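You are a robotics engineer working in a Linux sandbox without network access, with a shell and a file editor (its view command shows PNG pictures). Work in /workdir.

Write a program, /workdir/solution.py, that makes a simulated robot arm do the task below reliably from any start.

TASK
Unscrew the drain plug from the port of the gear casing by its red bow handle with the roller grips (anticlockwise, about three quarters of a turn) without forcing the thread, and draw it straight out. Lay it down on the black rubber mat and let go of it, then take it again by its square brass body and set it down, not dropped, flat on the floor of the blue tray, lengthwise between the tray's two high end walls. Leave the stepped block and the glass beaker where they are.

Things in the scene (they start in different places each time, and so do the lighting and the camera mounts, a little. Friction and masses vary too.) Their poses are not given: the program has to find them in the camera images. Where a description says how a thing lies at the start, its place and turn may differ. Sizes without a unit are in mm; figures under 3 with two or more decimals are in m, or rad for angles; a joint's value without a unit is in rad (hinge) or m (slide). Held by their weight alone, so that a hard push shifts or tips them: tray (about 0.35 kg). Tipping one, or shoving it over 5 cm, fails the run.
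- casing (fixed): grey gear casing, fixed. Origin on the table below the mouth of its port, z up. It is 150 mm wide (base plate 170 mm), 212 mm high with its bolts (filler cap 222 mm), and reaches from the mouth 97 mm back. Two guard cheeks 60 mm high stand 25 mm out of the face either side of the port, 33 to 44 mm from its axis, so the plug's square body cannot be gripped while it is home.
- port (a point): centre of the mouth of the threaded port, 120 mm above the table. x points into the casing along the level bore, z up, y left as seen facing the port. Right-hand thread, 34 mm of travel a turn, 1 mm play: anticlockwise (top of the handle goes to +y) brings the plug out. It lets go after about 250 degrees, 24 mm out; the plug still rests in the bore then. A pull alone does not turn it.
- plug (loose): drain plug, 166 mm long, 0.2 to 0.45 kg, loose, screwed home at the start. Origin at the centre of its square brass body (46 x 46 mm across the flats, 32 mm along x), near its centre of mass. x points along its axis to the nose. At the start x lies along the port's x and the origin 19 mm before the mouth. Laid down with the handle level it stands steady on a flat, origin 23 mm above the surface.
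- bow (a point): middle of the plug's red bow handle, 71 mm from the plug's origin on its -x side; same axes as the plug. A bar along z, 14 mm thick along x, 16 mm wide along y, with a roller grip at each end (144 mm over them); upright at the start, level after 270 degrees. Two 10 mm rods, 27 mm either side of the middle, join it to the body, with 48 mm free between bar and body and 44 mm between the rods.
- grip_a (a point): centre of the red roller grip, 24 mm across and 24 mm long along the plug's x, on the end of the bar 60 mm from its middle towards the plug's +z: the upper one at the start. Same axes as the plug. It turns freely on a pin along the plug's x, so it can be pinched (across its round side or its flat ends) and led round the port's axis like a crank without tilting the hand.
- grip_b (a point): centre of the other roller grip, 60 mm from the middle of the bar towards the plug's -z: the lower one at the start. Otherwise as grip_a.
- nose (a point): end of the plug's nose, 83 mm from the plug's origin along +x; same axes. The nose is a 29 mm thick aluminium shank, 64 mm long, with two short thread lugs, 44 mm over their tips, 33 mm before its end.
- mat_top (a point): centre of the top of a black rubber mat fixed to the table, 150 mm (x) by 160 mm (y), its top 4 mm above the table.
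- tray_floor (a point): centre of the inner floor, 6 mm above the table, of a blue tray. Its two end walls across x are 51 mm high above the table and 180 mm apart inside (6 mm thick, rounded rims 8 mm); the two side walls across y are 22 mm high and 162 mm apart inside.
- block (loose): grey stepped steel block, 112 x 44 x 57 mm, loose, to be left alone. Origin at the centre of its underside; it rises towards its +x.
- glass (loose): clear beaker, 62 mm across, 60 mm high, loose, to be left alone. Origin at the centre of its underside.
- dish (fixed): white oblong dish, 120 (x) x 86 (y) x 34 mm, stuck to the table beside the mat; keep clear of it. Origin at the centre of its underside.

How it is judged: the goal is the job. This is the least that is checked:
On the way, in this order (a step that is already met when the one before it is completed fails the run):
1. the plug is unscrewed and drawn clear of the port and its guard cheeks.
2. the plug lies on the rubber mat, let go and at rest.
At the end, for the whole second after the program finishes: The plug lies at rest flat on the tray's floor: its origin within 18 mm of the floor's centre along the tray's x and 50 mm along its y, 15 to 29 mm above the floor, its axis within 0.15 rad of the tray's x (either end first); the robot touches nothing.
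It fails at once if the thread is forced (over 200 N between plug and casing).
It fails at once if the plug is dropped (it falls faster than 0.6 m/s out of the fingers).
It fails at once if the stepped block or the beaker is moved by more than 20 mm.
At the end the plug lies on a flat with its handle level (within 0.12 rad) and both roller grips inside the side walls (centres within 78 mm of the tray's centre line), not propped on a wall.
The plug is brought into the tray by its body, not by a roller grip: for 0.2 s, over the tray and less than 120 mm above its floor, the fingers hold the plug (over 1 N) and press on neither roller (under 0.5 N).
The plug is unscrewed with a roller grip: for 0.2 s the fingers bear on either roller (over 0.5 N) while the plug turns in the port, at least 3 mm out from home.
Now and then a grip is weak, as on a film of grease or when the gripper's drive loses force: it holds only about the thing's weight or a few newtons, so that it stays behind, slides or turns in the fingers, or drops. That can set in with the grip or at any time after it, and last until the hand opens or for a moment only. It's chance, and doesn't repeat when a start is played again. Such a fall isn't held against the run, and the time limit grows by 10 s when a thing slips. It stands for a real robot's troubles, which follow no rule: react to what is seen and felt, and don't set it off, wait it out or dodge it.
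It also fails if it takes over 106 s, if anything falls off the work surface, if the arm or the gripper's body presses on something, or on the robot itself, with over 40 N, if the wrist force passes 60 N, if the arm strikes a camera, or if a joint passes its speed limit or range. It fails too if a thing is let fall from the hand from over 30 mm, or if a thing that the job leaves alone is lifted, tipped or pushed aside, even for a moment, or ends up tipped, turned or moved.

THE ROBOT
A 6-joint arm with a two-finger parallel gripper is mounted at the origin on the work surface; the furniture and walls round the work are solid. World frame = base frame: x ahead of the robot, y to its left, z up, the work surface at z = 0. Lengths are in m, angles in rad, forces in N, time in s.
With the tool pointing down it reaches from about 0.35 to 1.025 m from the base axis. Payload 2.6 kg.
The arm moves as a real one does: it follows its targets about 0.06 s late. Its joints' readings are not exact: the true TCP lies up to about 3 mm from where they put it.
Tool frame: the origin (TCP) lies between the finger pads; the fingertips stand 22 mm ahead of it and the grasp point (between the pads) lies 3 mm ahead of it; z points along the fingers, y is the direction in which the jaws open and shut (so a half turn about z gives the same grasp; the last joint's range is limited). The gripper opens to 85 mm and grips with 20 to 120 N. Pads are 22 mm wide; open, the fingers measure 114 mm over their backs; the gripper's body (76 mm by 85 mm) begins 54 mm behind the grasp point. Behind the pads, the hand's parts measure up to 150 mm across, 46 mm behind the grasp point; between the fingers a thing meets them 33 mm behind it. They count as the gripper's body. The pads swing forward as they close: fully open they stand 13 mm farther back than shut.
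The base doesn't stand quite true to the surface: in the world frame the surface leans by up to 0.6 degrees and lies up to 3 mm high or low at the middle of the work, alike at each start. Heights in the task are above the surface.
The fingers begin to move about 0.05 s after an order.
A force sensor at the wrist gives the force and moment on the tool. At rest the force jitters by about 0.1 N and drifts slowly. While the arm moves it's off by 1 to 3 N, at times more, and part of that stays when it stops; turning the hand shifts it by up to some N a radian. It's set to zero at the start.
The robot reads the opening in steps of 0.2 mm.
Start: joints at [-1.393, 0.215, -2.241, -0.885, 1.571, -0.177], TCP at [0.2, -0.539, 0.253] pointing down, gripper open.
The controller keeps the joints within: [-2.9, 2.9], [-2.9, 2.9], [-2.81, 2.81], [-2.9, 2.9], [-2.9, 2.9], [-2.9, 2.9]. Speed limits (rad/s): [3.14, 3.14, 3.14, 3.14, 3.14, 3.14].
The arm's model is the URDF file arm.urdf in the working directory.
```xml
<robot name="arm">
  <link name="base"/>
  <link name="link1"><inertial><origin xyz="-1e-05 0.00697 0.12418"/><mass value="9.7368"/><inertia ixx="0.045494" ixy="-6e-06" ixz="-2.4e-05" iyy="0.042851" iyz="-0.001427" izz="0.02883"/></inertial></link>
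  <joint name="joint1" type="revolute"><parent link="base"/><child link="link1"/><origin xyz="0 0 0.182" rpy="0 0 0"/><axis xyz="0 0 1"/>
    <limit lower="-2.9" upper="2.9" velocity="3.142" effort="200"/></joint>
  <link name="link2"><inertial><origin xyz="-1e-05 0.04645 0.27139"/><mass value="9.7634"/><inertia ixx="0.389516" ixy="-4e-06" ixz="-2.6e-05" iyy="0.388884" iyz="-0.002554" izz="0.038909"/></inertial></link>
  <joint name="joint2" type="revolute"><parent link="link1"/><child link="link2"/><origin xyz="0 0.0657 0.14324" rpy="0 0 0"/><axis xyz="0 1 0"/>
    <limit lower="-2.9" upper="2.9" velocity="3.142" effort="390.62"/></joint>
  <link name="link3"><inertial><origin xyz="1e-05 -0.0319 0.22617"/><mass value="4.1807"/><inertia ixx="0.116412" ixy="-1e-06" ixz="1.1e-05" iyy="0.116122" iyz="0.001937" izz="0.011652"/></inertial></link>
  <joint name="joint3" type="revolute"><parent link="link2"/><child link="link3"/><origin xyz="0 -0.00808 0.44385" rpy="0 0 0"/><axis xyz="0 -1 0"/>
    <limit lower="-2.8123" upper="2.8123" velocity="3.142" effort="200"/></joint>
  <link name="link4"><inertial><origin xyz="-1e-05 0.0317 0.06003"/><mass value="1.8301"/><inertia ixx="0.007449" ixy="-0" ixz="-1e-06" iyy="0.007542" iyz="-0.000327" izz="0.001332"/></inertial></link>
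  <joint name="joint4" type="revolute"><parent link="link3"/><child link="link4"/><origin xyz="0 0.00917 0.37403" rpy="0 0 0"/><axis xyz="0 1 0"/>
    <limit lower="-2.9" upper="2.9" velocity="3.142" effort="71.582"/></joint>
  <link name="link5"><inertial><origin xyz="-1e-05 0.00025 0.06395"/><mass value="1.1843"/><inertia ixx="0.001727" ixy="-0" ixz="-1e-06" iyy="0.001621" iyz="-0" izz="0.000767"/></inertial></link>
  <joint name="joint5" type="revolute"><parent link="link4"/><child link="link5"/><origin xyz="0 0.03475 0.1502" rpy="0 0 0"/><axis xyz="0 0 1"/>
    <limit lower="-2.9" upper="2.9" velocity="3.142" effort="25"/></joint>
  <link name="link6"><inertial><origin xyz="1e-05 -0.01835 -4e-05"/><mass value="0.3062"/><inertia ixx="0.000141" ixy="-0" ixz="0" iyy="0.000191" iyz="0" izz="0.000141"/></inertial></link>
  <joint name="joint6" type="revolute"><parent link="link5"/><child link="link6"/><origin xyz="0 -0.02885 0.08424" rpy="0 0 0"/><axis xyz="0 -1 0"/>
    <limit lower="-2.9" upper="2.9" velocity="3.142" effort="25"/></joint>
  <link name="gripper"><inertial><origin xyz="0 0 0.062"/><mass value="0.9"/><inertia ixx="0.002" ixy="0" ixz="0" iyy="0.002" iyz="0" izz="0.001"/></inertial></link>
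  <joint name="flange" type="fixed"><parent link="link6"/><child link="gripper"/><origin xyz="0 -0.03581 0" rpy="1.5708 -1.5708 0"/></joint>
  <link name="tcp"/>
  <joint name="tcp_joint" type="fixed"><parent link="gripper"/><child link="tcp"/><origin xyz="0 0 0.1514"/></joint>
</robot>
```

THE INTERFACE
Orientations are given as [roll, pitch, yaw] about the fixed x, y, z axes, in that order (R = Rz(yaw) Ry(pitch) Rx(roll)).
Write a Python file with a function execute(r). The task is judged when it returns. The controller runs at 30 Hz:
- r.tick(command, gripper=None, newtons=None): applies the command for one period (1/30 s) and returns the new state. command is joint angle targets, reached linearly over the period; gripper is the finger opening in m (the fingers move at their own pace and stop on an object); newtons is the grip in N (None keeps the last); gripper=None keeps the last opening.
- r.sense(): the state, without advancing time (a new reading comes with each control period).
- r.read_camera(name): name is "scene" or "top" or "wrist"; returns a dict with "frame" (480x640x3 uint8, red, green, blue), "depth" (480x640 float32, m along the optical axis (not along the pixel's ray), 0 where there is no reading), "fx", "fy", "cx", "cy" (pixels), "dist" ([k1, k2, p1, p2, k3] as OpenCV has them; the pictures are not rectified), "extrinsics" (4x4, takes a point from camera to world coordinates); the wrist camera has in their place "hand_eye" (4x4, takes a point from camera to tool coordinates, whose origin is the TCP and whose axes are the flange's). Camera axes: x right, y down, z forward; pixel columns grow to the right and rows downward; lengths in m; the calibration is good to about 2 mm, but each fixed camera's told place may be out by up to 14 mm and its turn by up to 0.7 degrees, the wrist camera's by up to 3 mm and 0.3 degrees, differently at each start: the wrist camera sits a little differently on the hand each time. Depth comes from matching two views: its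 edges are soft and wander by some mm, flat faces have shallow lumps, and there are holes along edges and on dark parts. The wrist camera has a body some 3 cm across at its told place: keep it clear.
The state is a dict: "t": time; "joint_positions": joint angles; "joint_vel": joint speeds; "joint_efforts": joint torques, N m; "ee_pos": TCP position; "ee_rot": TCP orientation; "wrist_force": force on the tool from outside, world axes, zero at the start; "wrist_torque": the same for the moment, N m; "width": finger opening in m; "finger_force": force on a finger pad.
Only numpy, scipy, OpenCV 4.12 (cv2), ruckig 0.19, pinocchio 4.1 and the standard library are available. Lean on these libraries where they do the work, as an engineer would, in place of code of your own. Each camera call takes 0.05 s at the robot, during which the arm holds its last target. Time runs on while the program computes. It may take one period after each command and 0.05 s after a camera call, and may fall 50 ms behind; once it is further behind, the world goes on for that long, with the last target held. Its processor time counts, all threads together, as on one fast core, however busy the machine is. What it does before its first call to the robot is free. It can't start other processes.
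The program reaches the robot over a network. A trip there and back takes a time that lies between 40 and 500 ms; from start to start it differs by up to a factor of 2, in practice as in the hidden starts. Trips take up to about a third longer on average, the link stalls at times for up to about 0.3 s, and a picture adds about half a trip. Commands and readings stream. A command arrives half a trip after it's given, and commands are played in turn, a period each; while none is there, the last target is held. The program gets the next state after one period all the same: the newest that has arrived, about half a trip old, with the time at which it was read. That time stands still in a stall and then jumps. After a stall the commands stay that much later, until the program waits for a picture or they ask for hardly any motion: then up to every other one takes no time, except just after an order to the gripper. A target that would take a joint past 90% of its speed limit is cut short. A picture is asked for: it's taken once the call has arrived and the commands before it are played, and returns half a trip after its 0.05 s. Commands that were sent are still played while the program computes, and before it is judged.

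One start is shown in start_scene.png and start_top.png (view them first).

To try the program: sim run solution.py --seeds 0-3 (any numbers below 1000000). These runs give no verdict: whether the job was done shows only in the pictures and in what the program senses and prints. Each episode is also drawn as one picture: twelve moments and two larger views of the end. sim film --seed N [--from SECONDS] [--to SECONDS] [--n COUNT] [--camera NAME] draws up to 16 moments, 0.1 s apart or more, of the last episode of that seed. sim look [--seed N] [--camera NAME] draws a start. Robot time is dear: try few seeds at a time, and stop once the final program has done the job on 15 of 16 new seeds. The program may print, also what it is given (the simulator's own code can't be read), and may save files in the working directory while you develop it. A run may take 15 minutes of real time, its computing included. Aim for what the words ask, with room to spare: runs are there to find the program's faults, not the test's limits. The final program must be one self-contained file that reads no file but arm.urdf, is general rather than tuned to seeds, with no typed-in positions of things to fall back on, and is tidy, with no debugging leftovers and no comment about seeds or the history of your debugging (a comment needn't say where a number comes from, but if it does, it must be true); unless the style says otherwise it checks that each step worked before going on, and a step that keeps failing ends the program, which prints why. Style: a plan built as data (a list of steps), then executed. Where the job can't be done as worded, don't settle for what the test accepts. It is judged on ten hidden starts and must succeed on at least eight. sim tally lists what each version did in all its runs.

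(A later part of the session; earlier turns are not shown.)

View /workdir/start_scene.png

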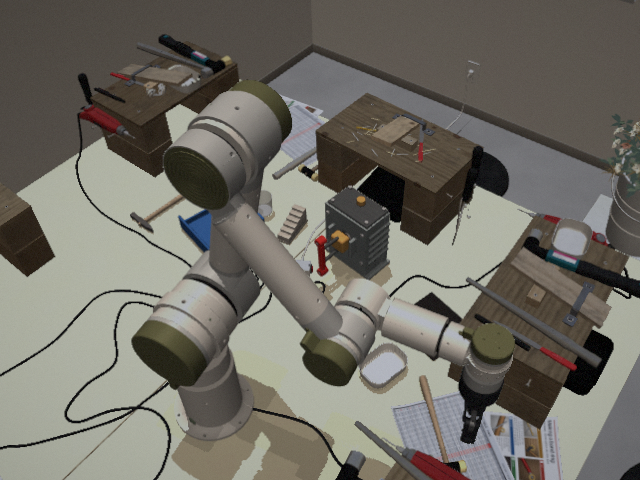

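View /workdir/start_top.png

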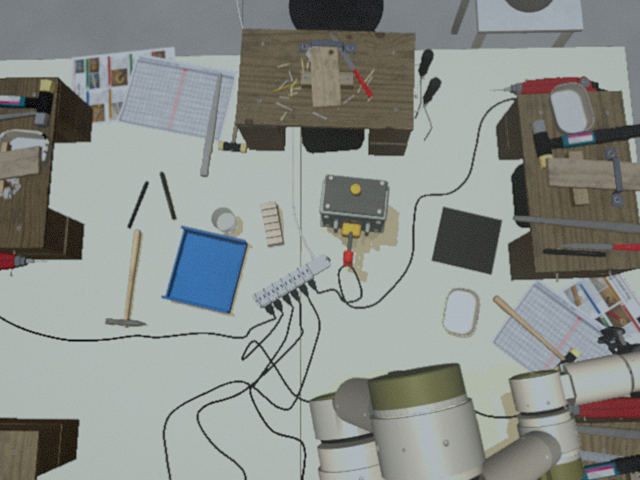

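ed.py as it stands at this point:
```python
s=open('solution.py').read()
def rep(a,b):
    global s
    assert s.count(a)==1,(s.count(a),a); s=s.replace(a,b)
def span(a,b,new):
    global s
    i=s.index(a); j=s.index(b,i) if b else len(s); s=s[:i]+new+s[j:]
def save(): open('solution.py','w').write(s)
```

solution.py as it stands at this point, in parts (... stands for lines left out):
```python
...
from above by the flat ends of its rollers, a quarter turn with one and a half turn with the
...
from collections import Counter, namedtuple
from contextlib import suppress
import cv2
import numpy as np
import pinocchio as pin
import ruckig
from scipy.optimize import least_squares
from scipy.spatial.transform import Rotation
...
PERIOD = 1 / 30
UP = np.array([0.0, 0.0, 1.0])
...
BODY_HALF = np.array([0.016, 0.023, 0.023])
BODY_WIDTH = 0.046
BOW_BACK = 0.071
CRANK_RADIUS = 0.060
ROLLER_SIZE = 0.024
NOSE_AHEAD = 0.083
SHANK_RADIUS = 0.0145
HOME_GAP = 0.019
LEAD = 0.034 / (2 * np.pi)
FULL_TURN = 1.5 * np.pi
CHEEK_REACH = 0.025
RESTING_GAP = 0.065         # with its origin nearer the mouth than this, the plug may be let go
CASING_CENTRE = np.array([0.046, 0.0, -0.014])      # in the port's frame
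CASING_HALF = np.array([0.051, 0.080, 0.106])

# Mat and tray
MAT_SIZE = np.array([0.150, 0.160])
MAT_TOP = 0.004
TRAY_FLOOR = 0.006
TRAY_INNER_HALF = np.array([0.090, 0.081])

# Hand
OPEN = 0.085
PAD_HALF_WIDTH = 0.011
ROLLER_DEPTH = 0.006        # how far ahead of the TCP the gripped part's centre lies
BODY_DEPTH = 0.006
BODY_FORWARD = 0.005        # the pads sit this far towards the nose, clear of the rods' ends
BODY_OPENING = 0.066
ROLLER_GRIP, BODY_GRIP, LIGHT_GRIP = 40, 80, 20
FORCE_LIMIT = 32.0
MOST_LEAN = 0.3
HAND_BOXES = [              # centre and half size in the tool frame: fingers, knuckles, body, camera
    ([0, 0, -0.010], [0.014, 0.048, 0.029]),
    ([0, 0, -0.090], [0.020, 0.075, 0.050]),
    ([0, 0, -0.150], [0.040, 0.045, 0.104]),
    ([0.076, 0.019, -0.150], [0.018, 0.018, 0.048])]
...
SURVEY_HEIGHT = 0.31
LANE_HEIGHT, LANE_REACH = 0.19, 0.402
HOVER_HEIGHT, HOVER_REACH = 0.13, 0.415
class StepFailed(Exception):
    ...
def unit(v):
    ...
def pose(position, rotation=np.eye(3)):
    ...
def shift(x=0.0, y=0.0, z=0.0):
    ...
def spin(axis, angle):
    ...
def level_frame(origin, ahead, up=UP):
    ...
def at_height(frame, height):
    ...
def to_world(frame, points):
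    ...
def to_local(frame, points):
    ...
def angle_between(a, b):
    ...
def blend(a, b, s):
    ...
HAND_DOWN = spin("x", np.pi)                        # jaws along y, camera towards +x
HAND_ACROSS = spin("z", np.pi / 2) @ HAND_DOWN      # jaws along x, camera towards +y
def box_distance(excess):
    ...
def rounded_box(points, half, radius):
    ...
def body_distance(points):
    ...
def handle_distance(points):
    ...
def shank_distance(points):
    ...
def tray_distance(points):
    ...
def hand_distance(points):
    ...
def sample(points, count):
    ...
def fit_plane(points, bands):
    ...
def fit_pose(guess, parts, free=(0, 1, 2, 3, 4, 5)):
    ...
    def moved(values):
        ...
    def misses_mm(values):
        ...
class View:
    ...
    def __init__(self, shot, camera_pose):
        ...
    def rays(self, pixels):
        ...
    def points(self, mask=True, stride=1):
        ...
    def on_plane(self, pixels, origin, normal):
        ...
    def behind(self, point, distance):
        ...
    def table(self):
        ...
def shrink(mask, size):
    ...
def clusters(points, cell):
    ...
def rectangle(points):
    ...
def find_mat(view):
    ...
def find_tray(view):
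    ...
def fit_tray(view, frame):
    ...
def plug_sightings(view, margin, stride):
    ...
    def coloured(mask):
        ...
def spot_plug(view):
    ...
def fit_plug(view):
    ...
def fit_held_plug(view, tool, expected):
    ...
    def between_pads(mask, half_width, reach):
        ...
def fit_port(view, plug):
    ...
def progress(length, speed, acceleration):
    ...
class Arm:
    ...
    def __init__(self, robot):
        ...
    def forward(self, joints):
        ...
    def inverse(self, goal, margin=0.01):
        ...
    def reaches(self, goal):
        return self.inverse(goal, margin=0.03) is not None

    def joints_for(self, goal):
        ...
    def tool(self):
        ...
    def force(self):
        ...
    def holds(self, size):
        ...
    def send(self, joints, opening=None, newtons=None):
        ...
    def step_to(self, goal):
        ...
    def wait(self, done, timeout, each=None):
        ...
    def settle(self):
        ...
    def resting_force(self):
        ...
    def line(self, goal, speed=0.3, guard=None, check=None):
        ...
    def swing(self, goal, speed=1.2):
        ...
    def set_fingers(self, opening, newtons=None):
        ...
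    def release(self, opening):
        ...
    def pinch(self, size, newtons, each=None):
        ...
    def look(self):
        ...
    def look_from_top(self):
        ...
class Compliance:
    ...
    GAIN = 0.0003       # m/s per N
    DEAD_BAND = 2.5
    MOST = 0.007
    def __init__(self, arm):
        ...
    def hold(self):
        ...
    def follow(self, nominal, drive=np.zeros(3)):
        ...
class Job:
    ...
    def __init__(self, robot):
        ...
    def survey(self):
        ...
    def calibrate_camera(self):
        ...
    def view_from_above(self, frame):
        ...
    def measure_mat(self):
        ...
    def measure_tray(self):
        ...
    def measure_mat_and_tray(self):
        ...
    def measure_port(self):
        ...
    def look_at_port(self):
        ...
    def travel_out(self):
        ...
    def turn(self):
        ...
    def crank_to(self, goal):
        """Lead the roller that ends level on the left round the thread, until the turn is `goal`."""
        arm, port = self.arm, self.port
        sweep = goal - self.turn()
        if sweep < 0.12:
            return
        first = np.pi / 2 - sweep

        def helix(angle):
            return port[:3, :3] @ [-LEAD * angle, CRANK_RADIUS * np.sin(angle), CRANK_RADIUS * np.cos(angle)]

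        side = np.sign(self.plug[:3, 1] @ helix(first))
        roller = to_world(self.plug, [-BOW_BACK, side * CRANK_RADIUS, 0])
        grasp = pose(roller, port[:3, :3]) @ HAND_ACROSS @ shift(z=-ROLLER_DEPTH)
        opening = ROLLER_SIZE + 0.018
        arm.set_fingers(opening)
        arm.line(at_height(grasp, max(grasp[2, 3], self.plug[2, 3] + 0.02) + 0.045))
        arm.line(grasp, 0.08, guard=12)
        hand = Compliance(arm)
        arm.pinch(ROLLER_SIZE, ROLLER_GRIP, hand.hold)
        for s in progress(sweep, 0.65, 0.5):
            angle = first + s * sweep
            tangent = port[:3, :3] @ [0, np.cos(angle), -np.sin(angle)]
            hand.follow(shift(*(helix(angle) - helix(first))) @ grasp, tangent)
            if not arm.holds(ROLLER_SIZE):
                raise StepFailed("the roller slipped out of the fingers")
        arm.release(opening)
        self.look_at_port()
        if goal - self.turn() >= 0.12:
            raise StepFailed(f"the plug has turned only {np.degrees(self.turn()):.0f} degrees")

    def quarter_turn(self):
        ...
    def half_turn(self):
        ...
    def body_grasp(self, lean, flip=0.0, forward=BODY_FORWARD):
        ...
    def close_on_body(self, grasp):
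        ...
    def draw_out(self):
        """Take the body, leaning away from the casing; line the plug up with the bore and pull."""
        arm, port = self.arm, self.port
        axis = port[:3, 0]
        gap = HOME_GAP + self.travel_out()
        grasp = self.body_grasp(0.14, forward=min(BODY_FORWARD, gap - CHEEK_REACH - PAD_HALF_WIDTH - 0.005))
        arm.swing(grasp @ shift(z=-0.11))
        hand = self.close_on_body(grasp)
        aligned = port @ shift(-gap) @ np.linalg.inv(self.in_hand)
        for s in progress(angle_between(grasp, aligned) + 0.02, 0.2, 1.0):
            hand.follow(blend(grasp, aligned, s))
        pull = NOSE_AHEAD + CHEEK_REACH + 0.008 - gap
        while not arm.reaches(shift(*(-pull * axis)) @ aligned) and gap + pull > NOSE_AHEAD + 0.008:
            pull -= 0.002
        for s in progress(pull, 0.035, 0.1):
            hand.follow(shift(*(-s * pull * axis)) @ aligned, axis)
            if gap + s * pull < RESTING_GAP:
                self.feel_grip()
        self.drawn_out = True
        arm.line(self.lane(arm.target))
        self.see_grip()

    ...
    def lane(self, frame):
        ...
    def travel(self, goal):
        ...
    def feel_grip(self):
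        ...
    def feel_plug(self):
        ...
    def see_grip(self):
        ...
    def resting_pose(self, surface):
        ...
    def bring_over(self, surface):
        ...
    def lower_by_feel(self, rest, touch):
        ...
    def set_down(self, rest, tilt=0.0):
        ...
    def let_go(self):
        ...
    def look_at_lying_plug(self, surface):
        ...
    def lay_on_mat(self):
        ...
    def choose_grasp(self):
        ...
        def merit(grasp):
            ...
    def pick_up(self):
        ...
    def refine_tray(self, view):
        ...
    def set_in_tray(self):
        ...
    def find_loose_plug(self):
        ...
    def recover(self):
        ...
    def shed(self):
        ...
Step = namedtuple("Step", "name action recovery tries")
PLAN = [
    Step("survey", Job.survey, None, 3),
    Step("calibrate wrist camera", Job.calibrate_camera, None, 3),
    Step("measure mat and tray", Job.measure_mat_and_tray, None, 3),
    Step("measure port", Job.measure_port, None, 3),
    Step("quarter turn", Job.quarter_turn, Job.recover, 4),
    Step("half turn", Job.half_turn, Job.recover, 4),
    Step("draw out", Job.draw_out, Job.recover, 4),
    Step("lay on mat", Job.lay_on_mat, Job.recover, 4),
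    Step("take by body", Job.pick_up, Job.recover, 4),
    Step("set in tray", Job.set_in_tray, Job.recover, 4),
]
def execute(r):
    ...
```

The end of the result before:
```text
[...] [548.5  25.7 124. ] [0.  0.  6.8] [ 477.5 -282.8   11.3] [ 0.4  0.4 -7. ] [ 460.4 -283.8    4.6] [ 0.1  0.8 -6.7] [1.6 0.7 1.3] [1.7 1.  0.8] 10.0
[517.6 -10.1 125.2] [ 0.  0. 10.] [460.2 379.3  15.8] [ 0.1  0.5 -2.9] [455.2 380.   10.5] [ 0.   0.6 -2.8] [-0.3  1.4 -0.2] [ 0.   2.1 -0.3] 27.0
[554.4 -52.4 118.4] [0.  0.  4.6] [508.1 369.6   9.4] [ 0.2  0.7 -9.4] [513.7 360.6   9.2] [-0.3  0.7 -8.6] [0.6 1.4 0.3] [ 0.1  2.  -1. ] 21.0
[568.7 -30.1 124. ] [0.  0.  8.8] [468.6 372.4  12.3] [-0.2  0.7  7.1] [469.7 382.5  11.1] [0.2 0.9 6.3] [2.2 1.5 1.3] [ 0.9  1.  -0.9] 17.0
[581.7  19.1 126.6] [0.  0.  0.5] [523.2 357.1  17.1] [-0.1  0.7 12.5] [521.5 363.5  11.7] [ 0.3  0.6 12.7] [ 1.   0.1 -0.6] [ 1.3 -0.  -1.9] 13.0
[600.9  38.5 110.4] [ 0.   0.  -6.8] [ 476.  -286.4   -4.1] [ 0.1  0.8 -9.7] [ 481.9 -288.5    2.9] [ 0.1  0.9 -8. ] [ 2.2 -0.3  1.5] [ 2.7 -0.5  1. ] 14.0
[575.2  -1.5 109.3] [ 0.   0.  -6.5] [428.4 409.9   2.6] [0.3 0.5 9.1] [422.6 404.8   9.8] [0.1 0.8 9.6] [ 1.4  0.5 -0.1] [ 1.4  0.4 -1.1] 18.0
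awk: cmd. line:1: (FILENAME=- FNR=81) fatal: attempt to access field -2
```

```bash
cd /workdir; grep -c pale_brass solution.py; sim run solution.py --seeds 1011; sim run solution.py --seeds 1015; sim run solution.py --seeds 2000-2003
```

```text
5
seed 1011: ran (72.33 s)
  peaks (forces smoothed over 0.04 s; joint_speed as a share of its limit): {'wrist_N': 14.93, 'joint_speed': 0.69}
  printed:
    The plug lies in the tray +0.0 mm along, -0.1 mm across and 22.9 mm above the floor's centre, turned by 0.003 rad.
    70.9 s: done.
seed 1011 drawn, picture: /workdir/pics/film_35_1011.png
1 run
seed 1015: ran (83.98 s)
  peaks (forces smoothed over 0.04 s; joint_speed as a share of its limit): {'wrist_N': 15.28, 'joint_speed': 0.7}
  printed:
    57.6 s, take by body: the plug fell out of the fingers
    The plug lies in the tray -1.1 mm along, -0.2 mm across and 22.8 mm above the floor's centre, turned by 0.004 rad.
    82.5 s: done.
seed 1015 drawn, picture: /workdir/pics/film_36_1015.png
1 run
seed 2000: ran (72.98 s)
  peaks (forces smoothed over 0.04 s; joint_speed as a share of its limit): {'wrist_N': 14.27, 'joint_speed': 0.69}
  printed:
    The plug lies in the tray +1.0 mm along, -0.9 mm across and 22.9 mm above the floor's centre, turned by 0.000 rad.
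    71.5 s: done.
seed 2001: ran (71.91 s)
  peaks (forces smoothed over 0.04 s; joint_speed as a share of its limit): {'wrist_N': 12.96, 'joint_speed': 0.69}
  printed:
    The plug lies in the tray -0.0 mm along, +0.2 mm across and 23.0 mm above the floor's centre, turned by 0.000 rad.
    70.5 s: done.
seed 2002: ran (69.96 s)
  peaks (forces smoothed over 0.04 s; joint_speed as a share of its limit): {'wrist_N': 19.87, 'joint_speed': 0.69}
  printed:
    The plug lies in the tray -0.1 mm along, +0.0 mm across and 23.1 mm above the floor's centre, turned by 0.003 rad.
    68.5 s: done.
seed 2003: ran (74.56 s)
  peaks (forces smoothed over 0.04 s; joint_speed as a share of its limit): {'wrist_N': 17.73, 'joint_speed': 0.7}
  printed:
    The plug lies in the tray +0.5 mm along, +0.0 mm across and 23.0 mm above the floor's centre, turned by 0.003 rad.
    73.1 s: done.
seed 2000 drawn, picture: /workdir/pics/film_40_2000.png
seed 2001 drawn, picture: /workdir/pics/film_40_2001.png
seed 2002 drawn, picture: /workdir/pics/film_40_2002.png
seed 2003 drawn, picture: /workdir/pics/film_40_2003.png
4 run
```

```bash
cd /workdir; (sim run solution.py --seeds 2004-2007; sim run solution.py --seeds 2008-2009) | grep -v drawn
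```

```text
seed 2004: ran (73.72 s)
  peaks (forces smoothed over 0.04 s; joint_speed as a share of its limit): {'wrist_N': 20.41, 'joint_speed': 0.69}
  printed:
    The plug lies in the tray +0.4 mm along, +0.3 mm across and 23.1 mm above the floor's centre, turned by 0.001 rad.
    72.2 s: done.
seed 2005: ran (73.8 s)
  peaks (forces smoothed over 0.04 s; joint_speed as a share of its limit): {'wrist_N': 13.55, 'joint_speed': 0.69}
  printed:
    The plug lies in the tray +0.3 mm along, -0.1 mm across and 22.9 mm above the floor's centre, turned by 0.003 rad.
    72.3 s: done.
seed 2006: ran (71.83 s)
  peaks (forces smoothed over 0.04 s; joint_speed as a share of its limit): {'wrist_N': 18.16, 'joint_speed': 0.69}
  printed:
    The plug lies in the tray -0.8 mm along, -0.4 mm across and 22.9 mm above the floor's centre, turned by 0.000 rad.
    70.4 s: done.
seed 2007: ran (73.38 s)
  peaks (forces smoothed over 0.04 s; joint_speed as a share of its limit): {'wrist_N': 12.47, 'joint_speed': 0.69}
  printed:
    The plug lies in the tray -0.5 mm along, -0.2 mm across and 22.9 mm above the floor's centre, turned by 0.004 rad.
    71.9 s: done.
4 run
seed 2008: ran (74.9 s)
  peaks (forces smoothed over 0.04 s; joint_speed as a share of its limit): {'wrist_N': 15.65, 'joint_speed': 0.69}
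  printed:
    The plug lies in the tray -0.1 mm along, -0.4 mm across and 23.1 mm above the floor's centre, turned by 0.001 rad.
    73.4 s: done.
seed 2009: ran (72.03 s)
  peaks (forces smoothed over 0.04 s; joint_speed as a share of its limit): {'wrist_N': 13.82, 'joint_speed': 0.69}
  printed:
    The plug lies in the tray -1.2 mm along, -0.5 mm across and 23.0 mm above the floor's centre, turned by 0.002 rad.
    70.6 s: done.
2 run
```

```bash
cd /workdir; (sim run solution.py --seeds 2010-2012; sim run solution.py --seeds 2013-2015) | grep -v drawn
python3 - <<'E'
import cv2,numpy as np,glob
T=[]
for s in range(2000,2016):
    f=cv2.imread(glob.glob(f'pics/film_*_{s}.png')[0])[675:]
    T.append(np.hstack([cv2.putText(f[110:320,700:1110].copy(),str(s),(3,15),0,.5,(0,0,255),2),cv2.resize(f[:,:600],(280,210))]))
cv2.imwrite('m.png',np.vstack([np.hstack(T[i:i+2]) for i in range(0,16,2)]))
E
sim tally | tail -3; grep -niE 'seed|debug|pickle|open\(' solution.py; for w in $(grep -oE '^[A-Z_]+|def [a-z_]+' solution.py | sed 's/def //' | sort -u); do [ $(grep -cw $w solution.py) -lt 2 ] && echo once $w; done
```

View /workdir/m.png

```text
seed 2010: ran (70.33 s)
  peaks (forces smoothed over 0.04 s; joint_speed as a share of its limit): {'wrist_N': 16.44, 'joint_speed': 0.69}
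  printed:
    The plug lies in the tray +0.7 mm along, +0.1 mm across and 23.0 mm above the floor's centre, turned by 0.006 rad.
    68.9 s: done.
seed 2011: ran (71.02 s)
  peaks (forces smoothed over 0.04 s; joint_speed as a share of its limit): {'wrist_N': 13.04, 'joint_speed': 0.72}
  printed:
    28.4 s, half turn: the arm cannot reach [0.393 0.056 0.13 ]
    The plug lies in the tray -0.2 mm along, -0.3 mm across and 23.0 mm above the floor's centre, turned by 0.002 rad.
    69.6 s: done.
seed 2012: ran (71.11 s)
  peaks (forces smoothed over 0.04 s; joint_speed as a share of its limit): {'wrist_N': 12.83, 'joint_speed': 0.69}
  printed:
    The plug lies in the tray -0.8 mm along, +0.3 mm across and 23.0 mm above the floor's centre, turned by 0.005 rad.
    69.7 s: done.
3 run
seed 2013: ran (70.97 s)
  peaks (forces smoothed over 0.04 s; joint_speed as a share of its limit): {'wrist_N': 13.47, 'joint_speed': 0.69}
  printed:
    The plug lies in the tray -0.7 mm along, -0.4 mm across and 22.8 mm above the floor's centre, turned by 0.004 rad.
    69.6 s: done.
seed 2014: ran (73.78 s)
  peaks (forces smoothed over 0.04 s; joint_speed as a share of its limit): {'wrist_N': 9.59, 'joint_speed': 0.69}
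  printed:
    The plug lies in the tray +0.0 mm along, -0.6 mm across and 22.9 mm above the floor's centre, turned by 0.000 rad.
    72.3 s: done.
seed 2015: ran (75.88 s)
  peaks (forces smoothed over 0.04 s; joint_speed as a share of its limit): {'wrist_N': 15.89, 'joint_speed': 0.7}
  printed:
    The plug lies in the tray +1.0 mm along, +0.3 mm across and 23.2 mm above the floor's centre, turned by 0.004 rad.
    74.4 s: done.
3 run
version 14, solution.py: 16 runs, on seeds 1000-1015; peak wrist force 20 N, highest fall 0 mm, largest shift of a thing to be left alone 0 mm
version 15, dev.py: 1 runs, on seeds 1015; peak wrist force 5 N, highest fall 0 mm, largest shift of a thing to be left alone 0 mm
version 16, solution.py as it stands: 18 runs, on seeds 1011,1015,2000-2015; peak wrist force 20 N, highest fall 0 mm, largest shift of a thing to be left alone 0 mm
once P
once S
once TRAY_FLOOR
once execute
```

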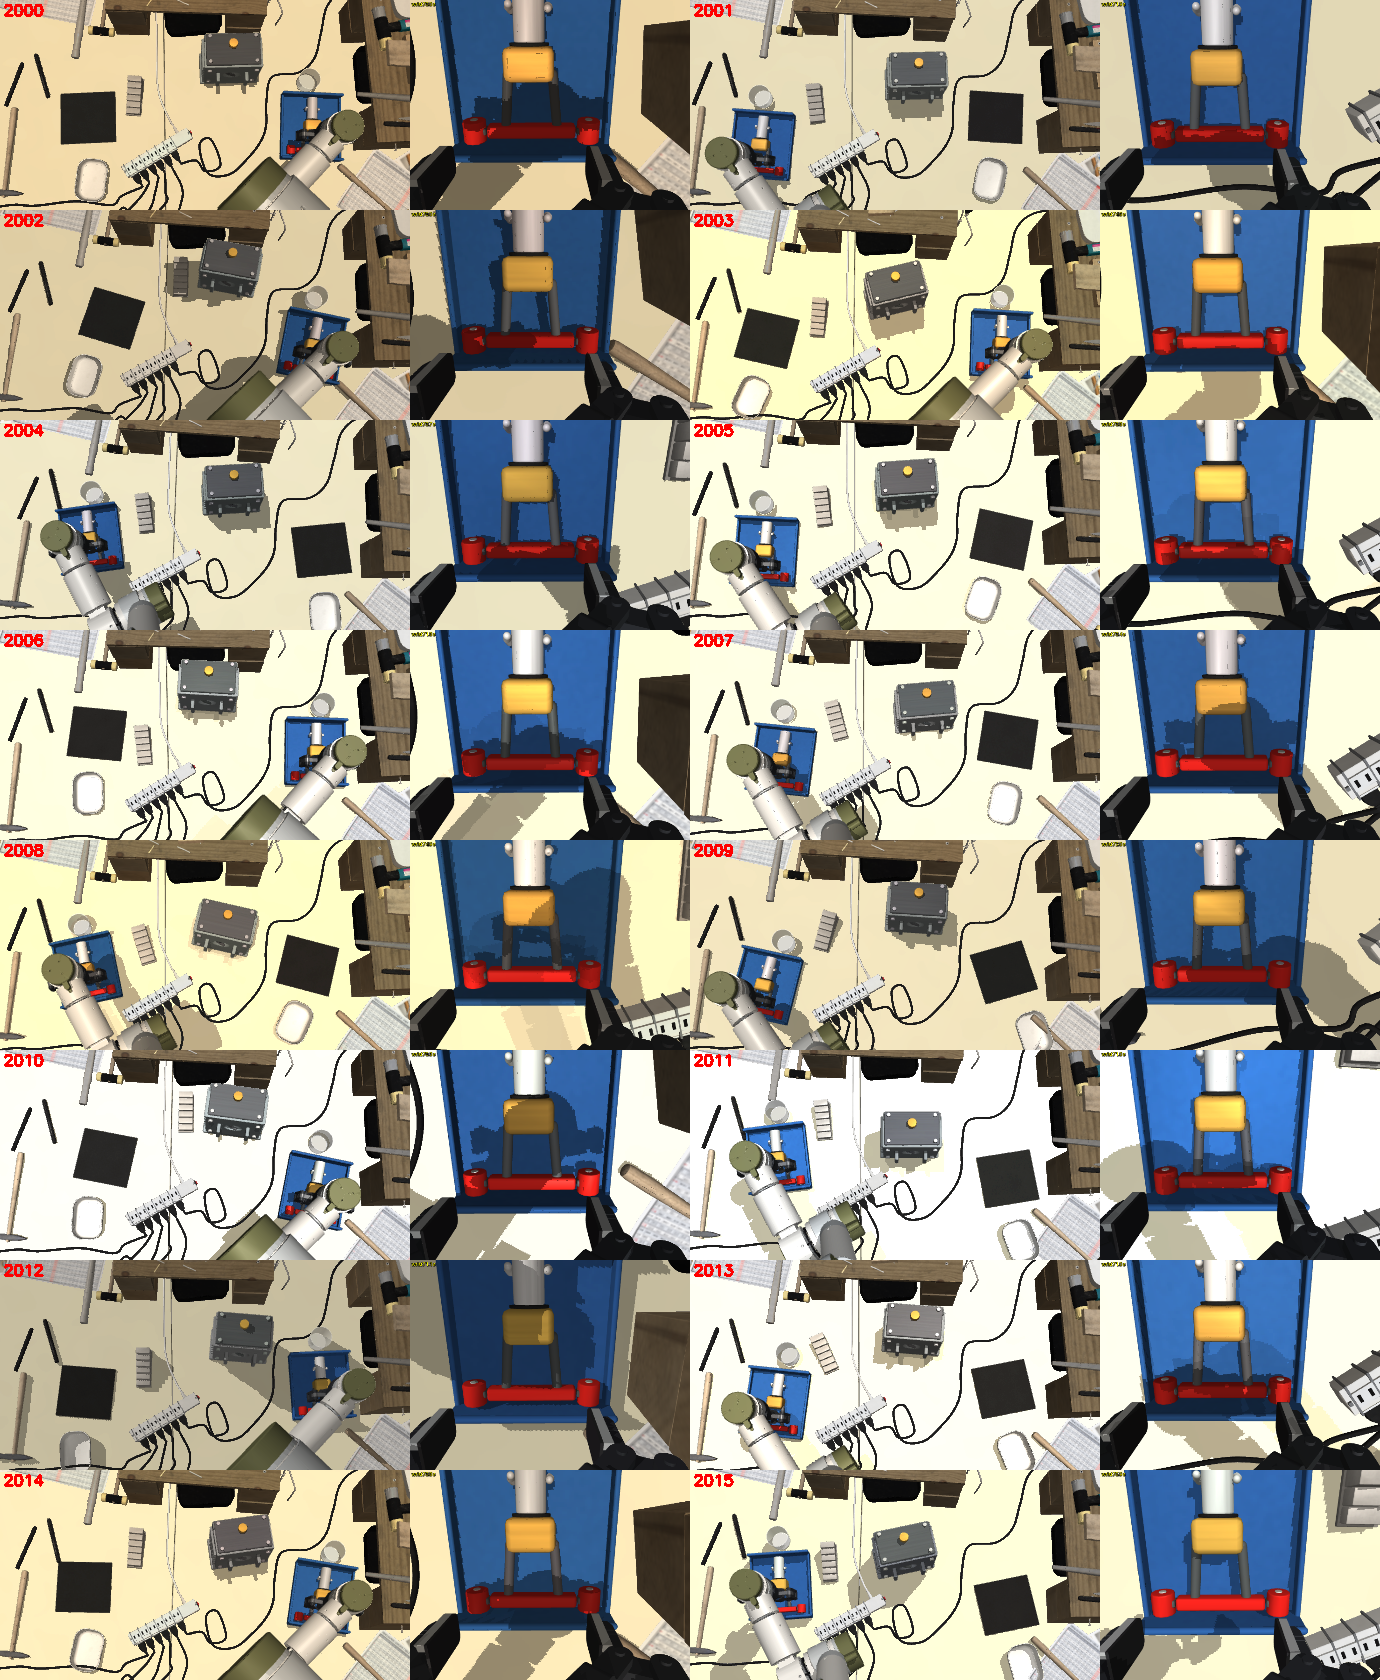

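```bash
cd /workdir; for s in 0 1 2 3 4 8 2011; do sim look --seed $s --camera top; done | awk '{print $2}' > l3.txt
python3 - <<'E'
import cv2,numpy as np
R=lambda n:[l.strip() for l in open(n)]
sift=cv2.SIFT_create();ref=cv2.imread(R('l3.txt')[0]);m=np.full((480,640),255,np.uint8);m[125:350,140:510]=0;m[350:,300:]=0;k0,d0=sift.detectAndCompute(ref,m)
def row(n):
    im=cv2.imread(n);k,d=sift.detectAndCompute(im,None);g=[a for a,b in cv2.BFMatcher().knnMatch(d0,d,k=2) if a.distance<.75*b.distance]
    H=cv2.findHomography(np.float32([k[a.trainIdx].pt for a in g]),np.float32([k0[a.queryIdx].pt for a in g]),cv2.RANSAC,3)[0]
    h,s,v=cv2.split(cv2.cvtColor(cv2.warpPerspective(im,H,(640,480)),cv2.COLOR_BGR2HSV));b=((h>12)&(h<36)&(s>115)&(v>70)).astype(np.uint8);b[:165]=0;b[250:]=0;b[:,:310]=0;b[:,410:]=0
    _,_,st,c=cv2.connectedComponentsWithStats(b);return round(float(c[1+st[1:,4].argmax()][1]),1)
print(list(zip([609,570,549,593,624,530,'2011'],map(row,R('l3.txt')))))
A=sorted(zip(map(row,R('looks.txt')+R('l2.txt')),list(range(10,90))+list(range(1000,1016))));print(A[:4],A[-14:])
E
sim film --seed 2011 --from 36 --to 41 --n 12 --camera wrist
```

```text
[(609, 191.8), (570, 207.6), (549, 216.2), (593, 198.2), (624, 185.7), (530, 223.9), ('2011', 233.3)]
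[(181.6, 53), (181.9, 45), (184.1, 23), (185.4, 54)] [(222.7, 1003), (223.7, 52), (224.0, 34), (224.2, 43), (225.4, 88), (226.4, 61), (226.6, 62), (228.2, 13), (229.5, 72), (229.6, 64), (229.9, 79), (230.3, 37), (231.8, 14), (232.9, 27)]
picture: /workdir/pics/part_0_2011.png
```

```bash
cd /workdir; python3 - <<'E'
from solution import *
class R:
    def sense(s):return dict(joint_positions=np.array([-.27,.17,-2.37,-.96,1.57,0]))
a=Arm(R())
for x in(.505,.508,.512,.518):
  for y,yaw in((0,0),(-.05,-.25),(.035,.25),(-.05,.25)):
    port=shift(x,y,.12)@spin('y',.012)@spin('z',yaw)
    g=max(g for g in range(46,117) if a.inverse(port@shift(-g/1000+.005)@spin('y',-.14+.04)@HAND_DOWN@shift(z=-.006)) is not None)
    t=max(t for t in range(200,271) if a.inverse(port@shift(-.09-LEAD*np.radians(t),.06*np.sin(np.radians(t-180)),.006+.06*np.cos(np.radians(t-180)))@HAND_ACROSS) is not None)
    print(x,y,yaw,'nose clear by',g-83,'turn',t)
E
```

View /workdir/pics/part_0_2011.png

```text
0.505 0 0 nose clear by 6 turn 256
0.505 -0.05 -0.25 nose clear by 10 turn 270
0.505 0.035 0.25 nose clear by 9 turn 233
0.505 -0.05 0.25 nose clear by 17 turn 229
0.508 0 0 nose clear by 9 turn 267
0.508 -0.05 -0.25 nose clear by 13 turn 270
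0.508 0.035 0.25 nose clear by 12 turn 239
0.508 -0.05 0.25 nose clear by 21 turn 234
0.512 0 0 nose clear by 13 turn 270
0.512 -0.05 -0.25 nose clear by 17 turn 270
0.512 0.035 0.25 nose clear by 17 turn 248
0.512 -0.05 0.25 nose clear by 25 turn 241
0.518 0 0 nose clear by 19 turn 270
0.518 -0.05 -0.25 nose clear by 23 turn 270
0.518 0.035 0.25 nose clear by 23 turn 265
0.518 -0.05 0.25 nose clear by 31 turn 252
```

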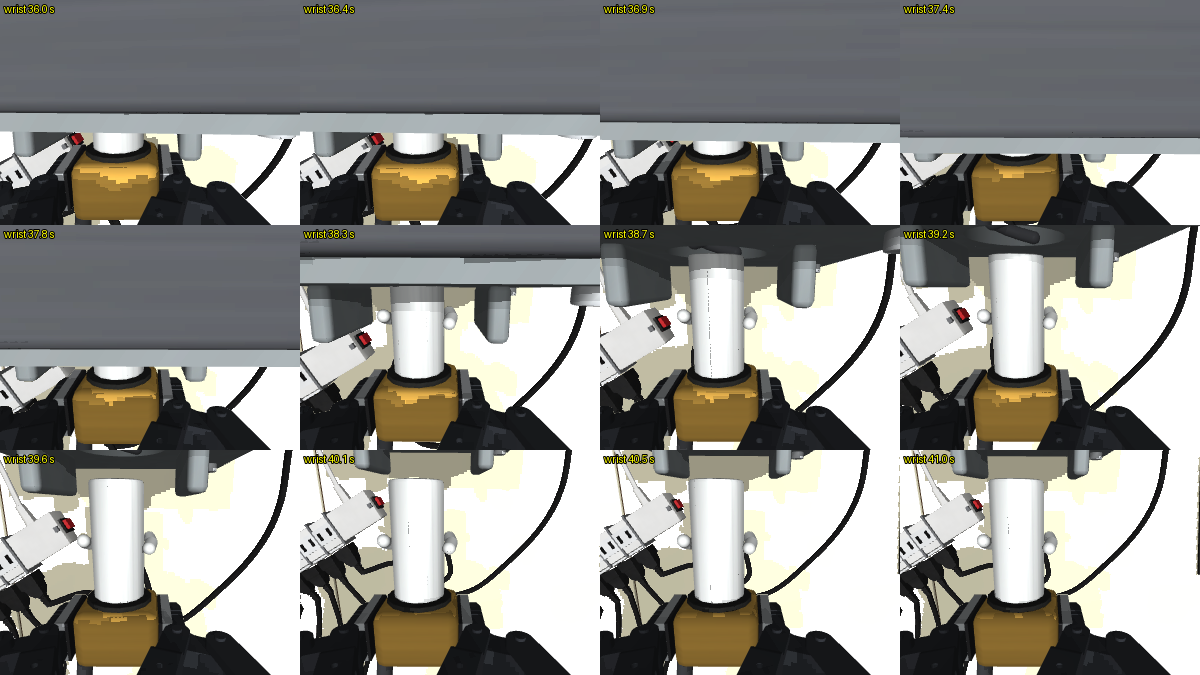

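```bash
cd /workdir; python3 - <<'E'
from solution import *
class R:
    def sense(s):return dict(joint_positions=np.array([-.27,.17,-2.37,-.96,1.57,-1.8]))
a=Arm(R())
for x in(.503,.512):
  for y in(-.07,-.03,0,.04):
   for yaw in(-.27,0,.27):
    port=shift(x,y,.12)@spin('y',.012)@spin('z',yaw)
    print(x,y,yaw,[round(float(min(a.inverse(port@shift(-.09-LEAD*(t+np.pi),.06*np.sin(t),.06*np.cos(t))@spin('x',-l*t/(np.pi/2))@HAND_ACROSS@shift(z=-.006),-1)[2] for t in np.linspace(0,np.pi/2,10))),3) for l in(-.5,0,.25,.5,.7,.9)])
E
```

```text
0.503 -0.07 -0.27 [-2.825, -2.773, -2.738, -2.738, -2.738, -2.738]
0.503 -0.07 0 [-2.743, -2.831, -2.828, -2.809, -2.801, -2.797]
0.503 -0.07 0.27 [-2.714, -2.859, -2.909, -2.914, -2.911, -2.907]
0.503 -0.03 -0.27 [-2.852, -2.762, -2.744, -2.744, -2.744, -2.744]
0.503 -0.03 0 [-2.777, -2.828, -2.808, -2.783, -2.777, -2.775]
0.503 -0.03 0.27 [-2.733, -2.867, -2.903, -2.902, -2.899, -2.895]
0.503 0 -0.27 [-2.86, -2.747, -2.741, -2.741, -2.741, -2.741]
0.503 0 0 [-2.8, -2.818, -2.786, -2.764, -2.762, -2.76]
0.503 0 0.27 [-2.741, -2.864, -2.888, -2.882, -2.878, -2.874]
0.503 0.04 -0.27 [-2.856, -2.729, -2.729, -2.729, -2.729, -2.729]
0.503 0.04 0 [-2.82, -2.795, -2.748, -2.748, -2.748, -2.748]
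0.503 0.04 0.27 [-2.743, -2.849, -2.857, -2.843, -2.836, -2.831]
0.512 -0.07 -0.27 [-2.801, -2.748, -2.716, -2.716, -2.716, -2.716]
0.512 -0.07 0 [-2.721, -2.805, -2.802, -2.784, -2.776, -2.772]
0.512 -0.07 0.27 [-2.692, -2.833, -2.881, -2.886, -2.884, -2.88]
0.512 -0.03 -0.27 [-2.826, -2.737, -2.721, -2.721, -2.721, -2.721]
0.512 -0.03 0 [-2.755, -2.802, -2.783, -2.759, -2.753, -2.751]
0.512 -0.03 0.27 [-2.711, -2.84, -2.875, -2.875, -2.872, -2.868]
0.512 0 -0.27 [-2.834, -2.723, -2.719, -2.719, -2.719, -2.719]
0.512 0 0 [-2.776, -2.793, -2.761, -2.741, -2.738, -2.737]
0.512 0 0.27 [-2.719, -2.837, -2.861, -2.856, -2.852, -2.848]
0.512 0.04 -0.27 [-2.83, -2.707, -2.707, -2.707, -2.707, -2.707]
0.512 0.04 0 [-2.795, -2.771, -2.726, -2.726, -2.726, -2.726]
0.512 0.04 0.27 [-2.721, -2.823, -2.832, -2.819, -2.812, -2.807]
```

```bash
cd /workdir; cp solution.py d/v16.py; cat > e7.py <<'E'
from ed import *
rep('TRAY_FLOOR = 0.006\n','')
rep('''        grasp = pose(roller, port[:3, :3]) @ HAND_ACROSS @ shift(z=-ROLLER_DEPTH)
''','''
        def on_roller(angle, lean):
            """Tool pose that leans sideways more and more on the way down, by `lean` at the end."""
            centre = pose(roller + helix(angle) - helix(first), port[:3, :3])
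            return centre @ spin("x", lean * max(angle, 0) / (np.pi / 2)) @ HAND_ACROSS @ shift(z=-ROLLER_DEPTH)

        # Near the base the elbow cannot fold far enough for an upright hand to finish the stroke.
        for lean in (0, 0.25, -0.25, 0.5, -0.5):
            if all(arm.reaches(on_roller(angle, lean)) for angle in np.linspace(first, np.pi / 2, 9)):
                break
        else:
            raise StepFailed("the roller's path is out of reach")
        grasp = on_roller(first, lean)
''')
rep('hand.follow(shift(*(helix(angle) - helix(first))) @ grasp, tangent)','hand.follow(on_roller(angle, lean), tangent)')
rep('margin=0.03) is not None','margin=0.02) is not None')
rep('gap + pull > NOSE_AHEAD + 0.008','gap + pull > NOSE_AHEAD + 0.006')
save()
E
python3 e7.py; for s in 14 27 37; do sim run solution.py --seeds $s | grep -v drawn; done; sim film --seed 14 --from 22 --to 44 --n 16 --camera wrist
```

```text
seed 14: ran (71.06 s)
  peaks (forces smoothed over 0.04 s; joint_speed as a share of its limit): {'wrist_N': 9.78, 'joint_speed': 0.7}
  printed:
    The plug lies in the tray +0.5 mm along, +0.2 mm across and 23.3 mm above the floor's centre, turned by 0.002 rad.
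    69.6 s: done.
1 run
seed 27: ran (70.08 s)
  peaks (forces smoothed over 0.04 s; joint_speed as a share of its limit): {'wrist_N': 9.65, 'joint_speed': 0.7}
  printed:
    The plug lies in the tray +0.5 mm along, -0.3 mm across and 22.9 mm above the floor's centre, turned by 0.004 rad.
    68.7 s: done.
1 run
seed 37: ran (73.23 s)
  peaks (forces smoothed over 0.04 s; joint_speed as a share of its limit): {'wrist_N': 19.89, 'joint_speed': 0.71}
  printed:
    The plug lies in the tray +0.8 mm along, +0.3 mm across and 23.1 mm above the floor's centre, turned by 0.002 rad.
    71.8 s: done.
1 run
picture: /workdir/pics/part_1_14.png
```

View /workdir/pics/part_1_14.png

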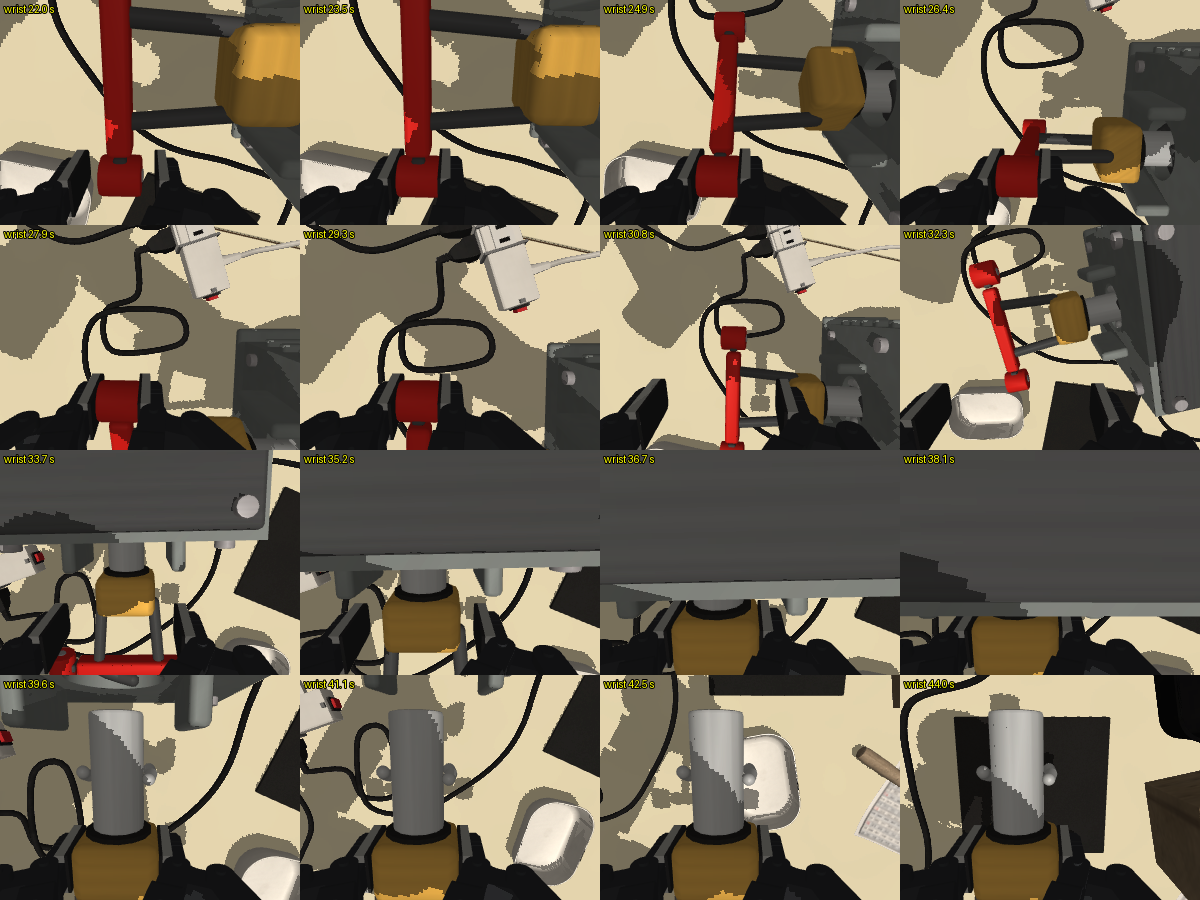

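```bash
cd /workdir; (sim run solution.py --seeds 3000-3003; sim run solution.py --seeds 3004-3006) | grep -v drawn
```

```text
seed 3000: ran (70.38 s)
  peaks (forces smoothed over 0.04 s; joint_speed as a share of its limit): {'wrist_N': 12.4, 'joint_speed': 0.69}
  printed:
    The plug lies in the tray -0.9 mm along, -0.6 mm across and 22.8 mm above the floor's centre, turned by 0.006 rad.
    69.0 s: done.
seed 3001: ran (75.33 s)
  peaks (forces smoothed over 0.04 s; joint_speed as a share of its limit): {'wrist_N': 10.96, 'joint_speed': 0.69}
  printed:
    The plug lies in the tray +0.1 mm along, -1.1 mm across and 23.1 mm above the floor's centre, turned by 0.007 rad.
    73.8 s: done.
seed 3002: ran (72.06 s)
  peaks (forces smoothed over 0.04 s; joint_speed as a share of its limit): {'wrist_N': 15.81, 'joint_speed': 0.7}
  printed:
    The plug lies in the tray -0.0 mm along, +0.2 mm across and 23.0 mm above the floor's centre, turned by 0.001 rad.
    70.6 s: done.
seed 3003: ran (73.17 s)
  peaks (forces smoothed over 0.04 s; joint_speed as a share of its limit): {'wrist_N': 12.91, 'joint_speed': 0.69}
  printed:
    The plug lies in the tray -0.9 mm along, +0.0 mm across and 22.9 mm above the floor's centre, turned by 0.004 rad.
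    71.7 s: done.
4 run
seed 3004: ran (70.95 s)
  peaks (forces smoothed over 0.04 s; joint_speed as a share of its limit): {'wrist_N': 14.31, 'joint_speed': 0.7}
  printed:
    The plug lies in the tray +1.5 mm along, +0.2 mm across and 23.1 mm above the floor's centre, turned by 0.004 rad.
    69.5 s: done.
seed 3005: ran (72.68 s)
  peaks (forces smoothed over 0.04 s; joint_speed as a share of its limit): {'wrist_N': 13.94, 'joint_speed': 0.69}
  printed:
    The plug lies in the tray +0.3 mm along, -0.4 mm across and 22.9 mm above the floor's centre, turned by 0.000 rad.
    71.2 s: done.
seed 3006: ran (73.9 s)
  peaks (forces smoothed over 0.04 s; joint_speed as a share of its limit): {'wrist_N': 14.0, 'joint_speed': 0.7}
  printed:
    The plug lies in the tray -0.9 mm along, -0.1 mm across and 22.9 mm above the floor's centre, turned by 0.000 rad.
    72.4 s: done.
3 run
```

```bash
cd /workdir; (sim run solution.py --seeds 3007-3009; sim run solution.py --seeds 3010-3012) | grep -v drawn
python3 - <<'E'
import cv2,numpy as np,glob
T=[]
for s in [14,27,37,*range(3000,3013)]:
    f=cv2.imread(glob.glob(f'pics/film_*_{s}.png')[0])[675:]
    T.append(np.hstack([cv2.putText(f[110:320,700:1110].copy(),str(s),(3,15),0,.5,(0,0,255),2),cv2.resize(f[:,:600],(280,210))]))
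cv2.imwrite('m.png',np.vstack([np.hstack(T[i:i+2]) for i in range(0,16,2)]))
E
sim tally | tail -2
```

View /workdir/m.png

```text
seed 3007: ran (70.33 s)
  peaks (forces smoothed over 0.04 s; joint_speed as a share of its limit): {'wrist_N': 10.75, 'joint_speed': 0.69}
  printed:
    The plug lies in the tray +0.3 mm along, -0.3 mm across and 22.9 mm above the floor's centre, turned by 0.000 rad.
    68.8 s: done.
seed 3008: ran (87.15 s)
  peaks (forces smoothed over 0.04 s; joint_speed as a share of its limit): {'wrist_N': 15.64, 'joint_speed': 0.7}
  printed:
    59.8 s, take by body: the plug fell out of the fingers
    The plug lies in the tray +0.3 mm along, -0.4 mm across and 23.1 mm above the floor's centre, turned by 0.003 rad.
    85.7 s: done.
seed 3009: ran (70.48 s)
  peaks (forces smoothed over 0.04 s; joint_speed as a share of its limit): {'wrist_N': 11.4, 'joint_speed': 0.71}
  printed:
    The plug lies in the tray -0.1 mm along, -1.0 mm across and 23.0 mm above the floor's centre, turned by 0.001 rad.
    69.1 s: done.
3 run
seed 3010: ran (71.88 s)
  peaks (forces smoothed over 0.04 s; joint_speed as a share of its limit): {'wrist_N': 16.92, 'joint_speed': 0.71}
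  printed:
    The plug lies in the tray +0.3 mm along, -0.5 mm across and 23.0 mm above the floor's centre, turned by 0.002 rad.
    70.4 s: done.
seed 3011: ran (69.88 s)
  peaks (forces smoothed over 0.04 s; joint_speed as a share of its limit): {'wrist_N': 12.96, 'joint_speed': 0.69}
  printed:
    The plug lies in the tray +1.2 mm along, +0.5 mm across and 23.0 mm above the floor's centre, turned by 0.001 rad.
    68.5 s: done.
seed 3012: ran (71.24 s)
  peaks (forces smoothed over 0.04 s; joint_speed as a share of its limit): {'wrist_N': 14.52, 'joint_speed': 0.7}
  printed:
    The plug lies in the tray +0.2 mm along, +0.2 mm across and 22.9 mm above the floor's centre, turned by 0.005 rad.
    69.8 s: done.
3 run
version 16, solution.py: 18 runs, on seeds 1011,1015,2000-2015; peak wrist force 20 N, highest fall 0 mm, largest shift of a thing to be left alone 0 mm
version 17, solution.py as it stands: 16 runs, on seeds 14,27,37,3000-3012; peak wrist force 20 N, highest fall 0 mm, largest shift of a thing to be left alone 0 mm
```

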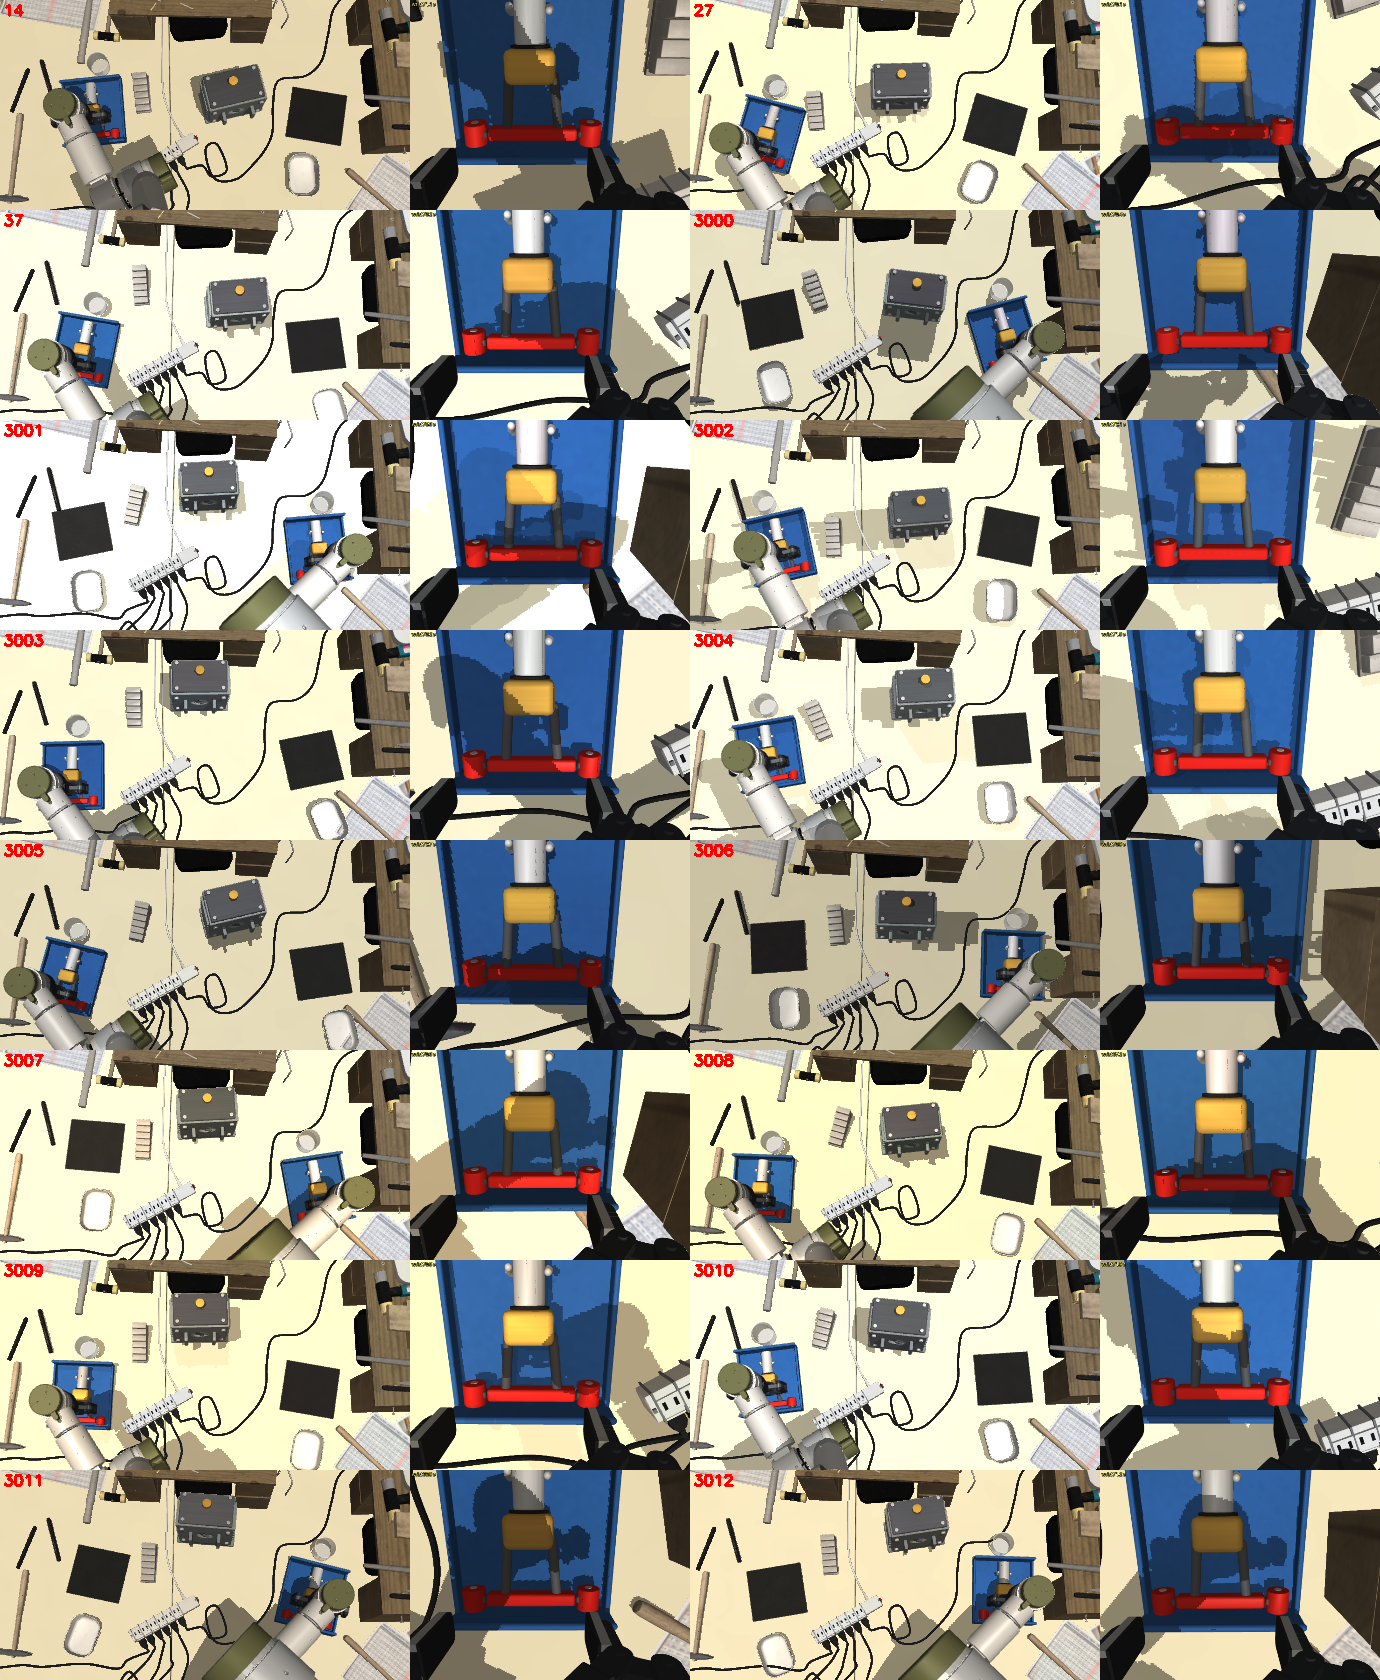

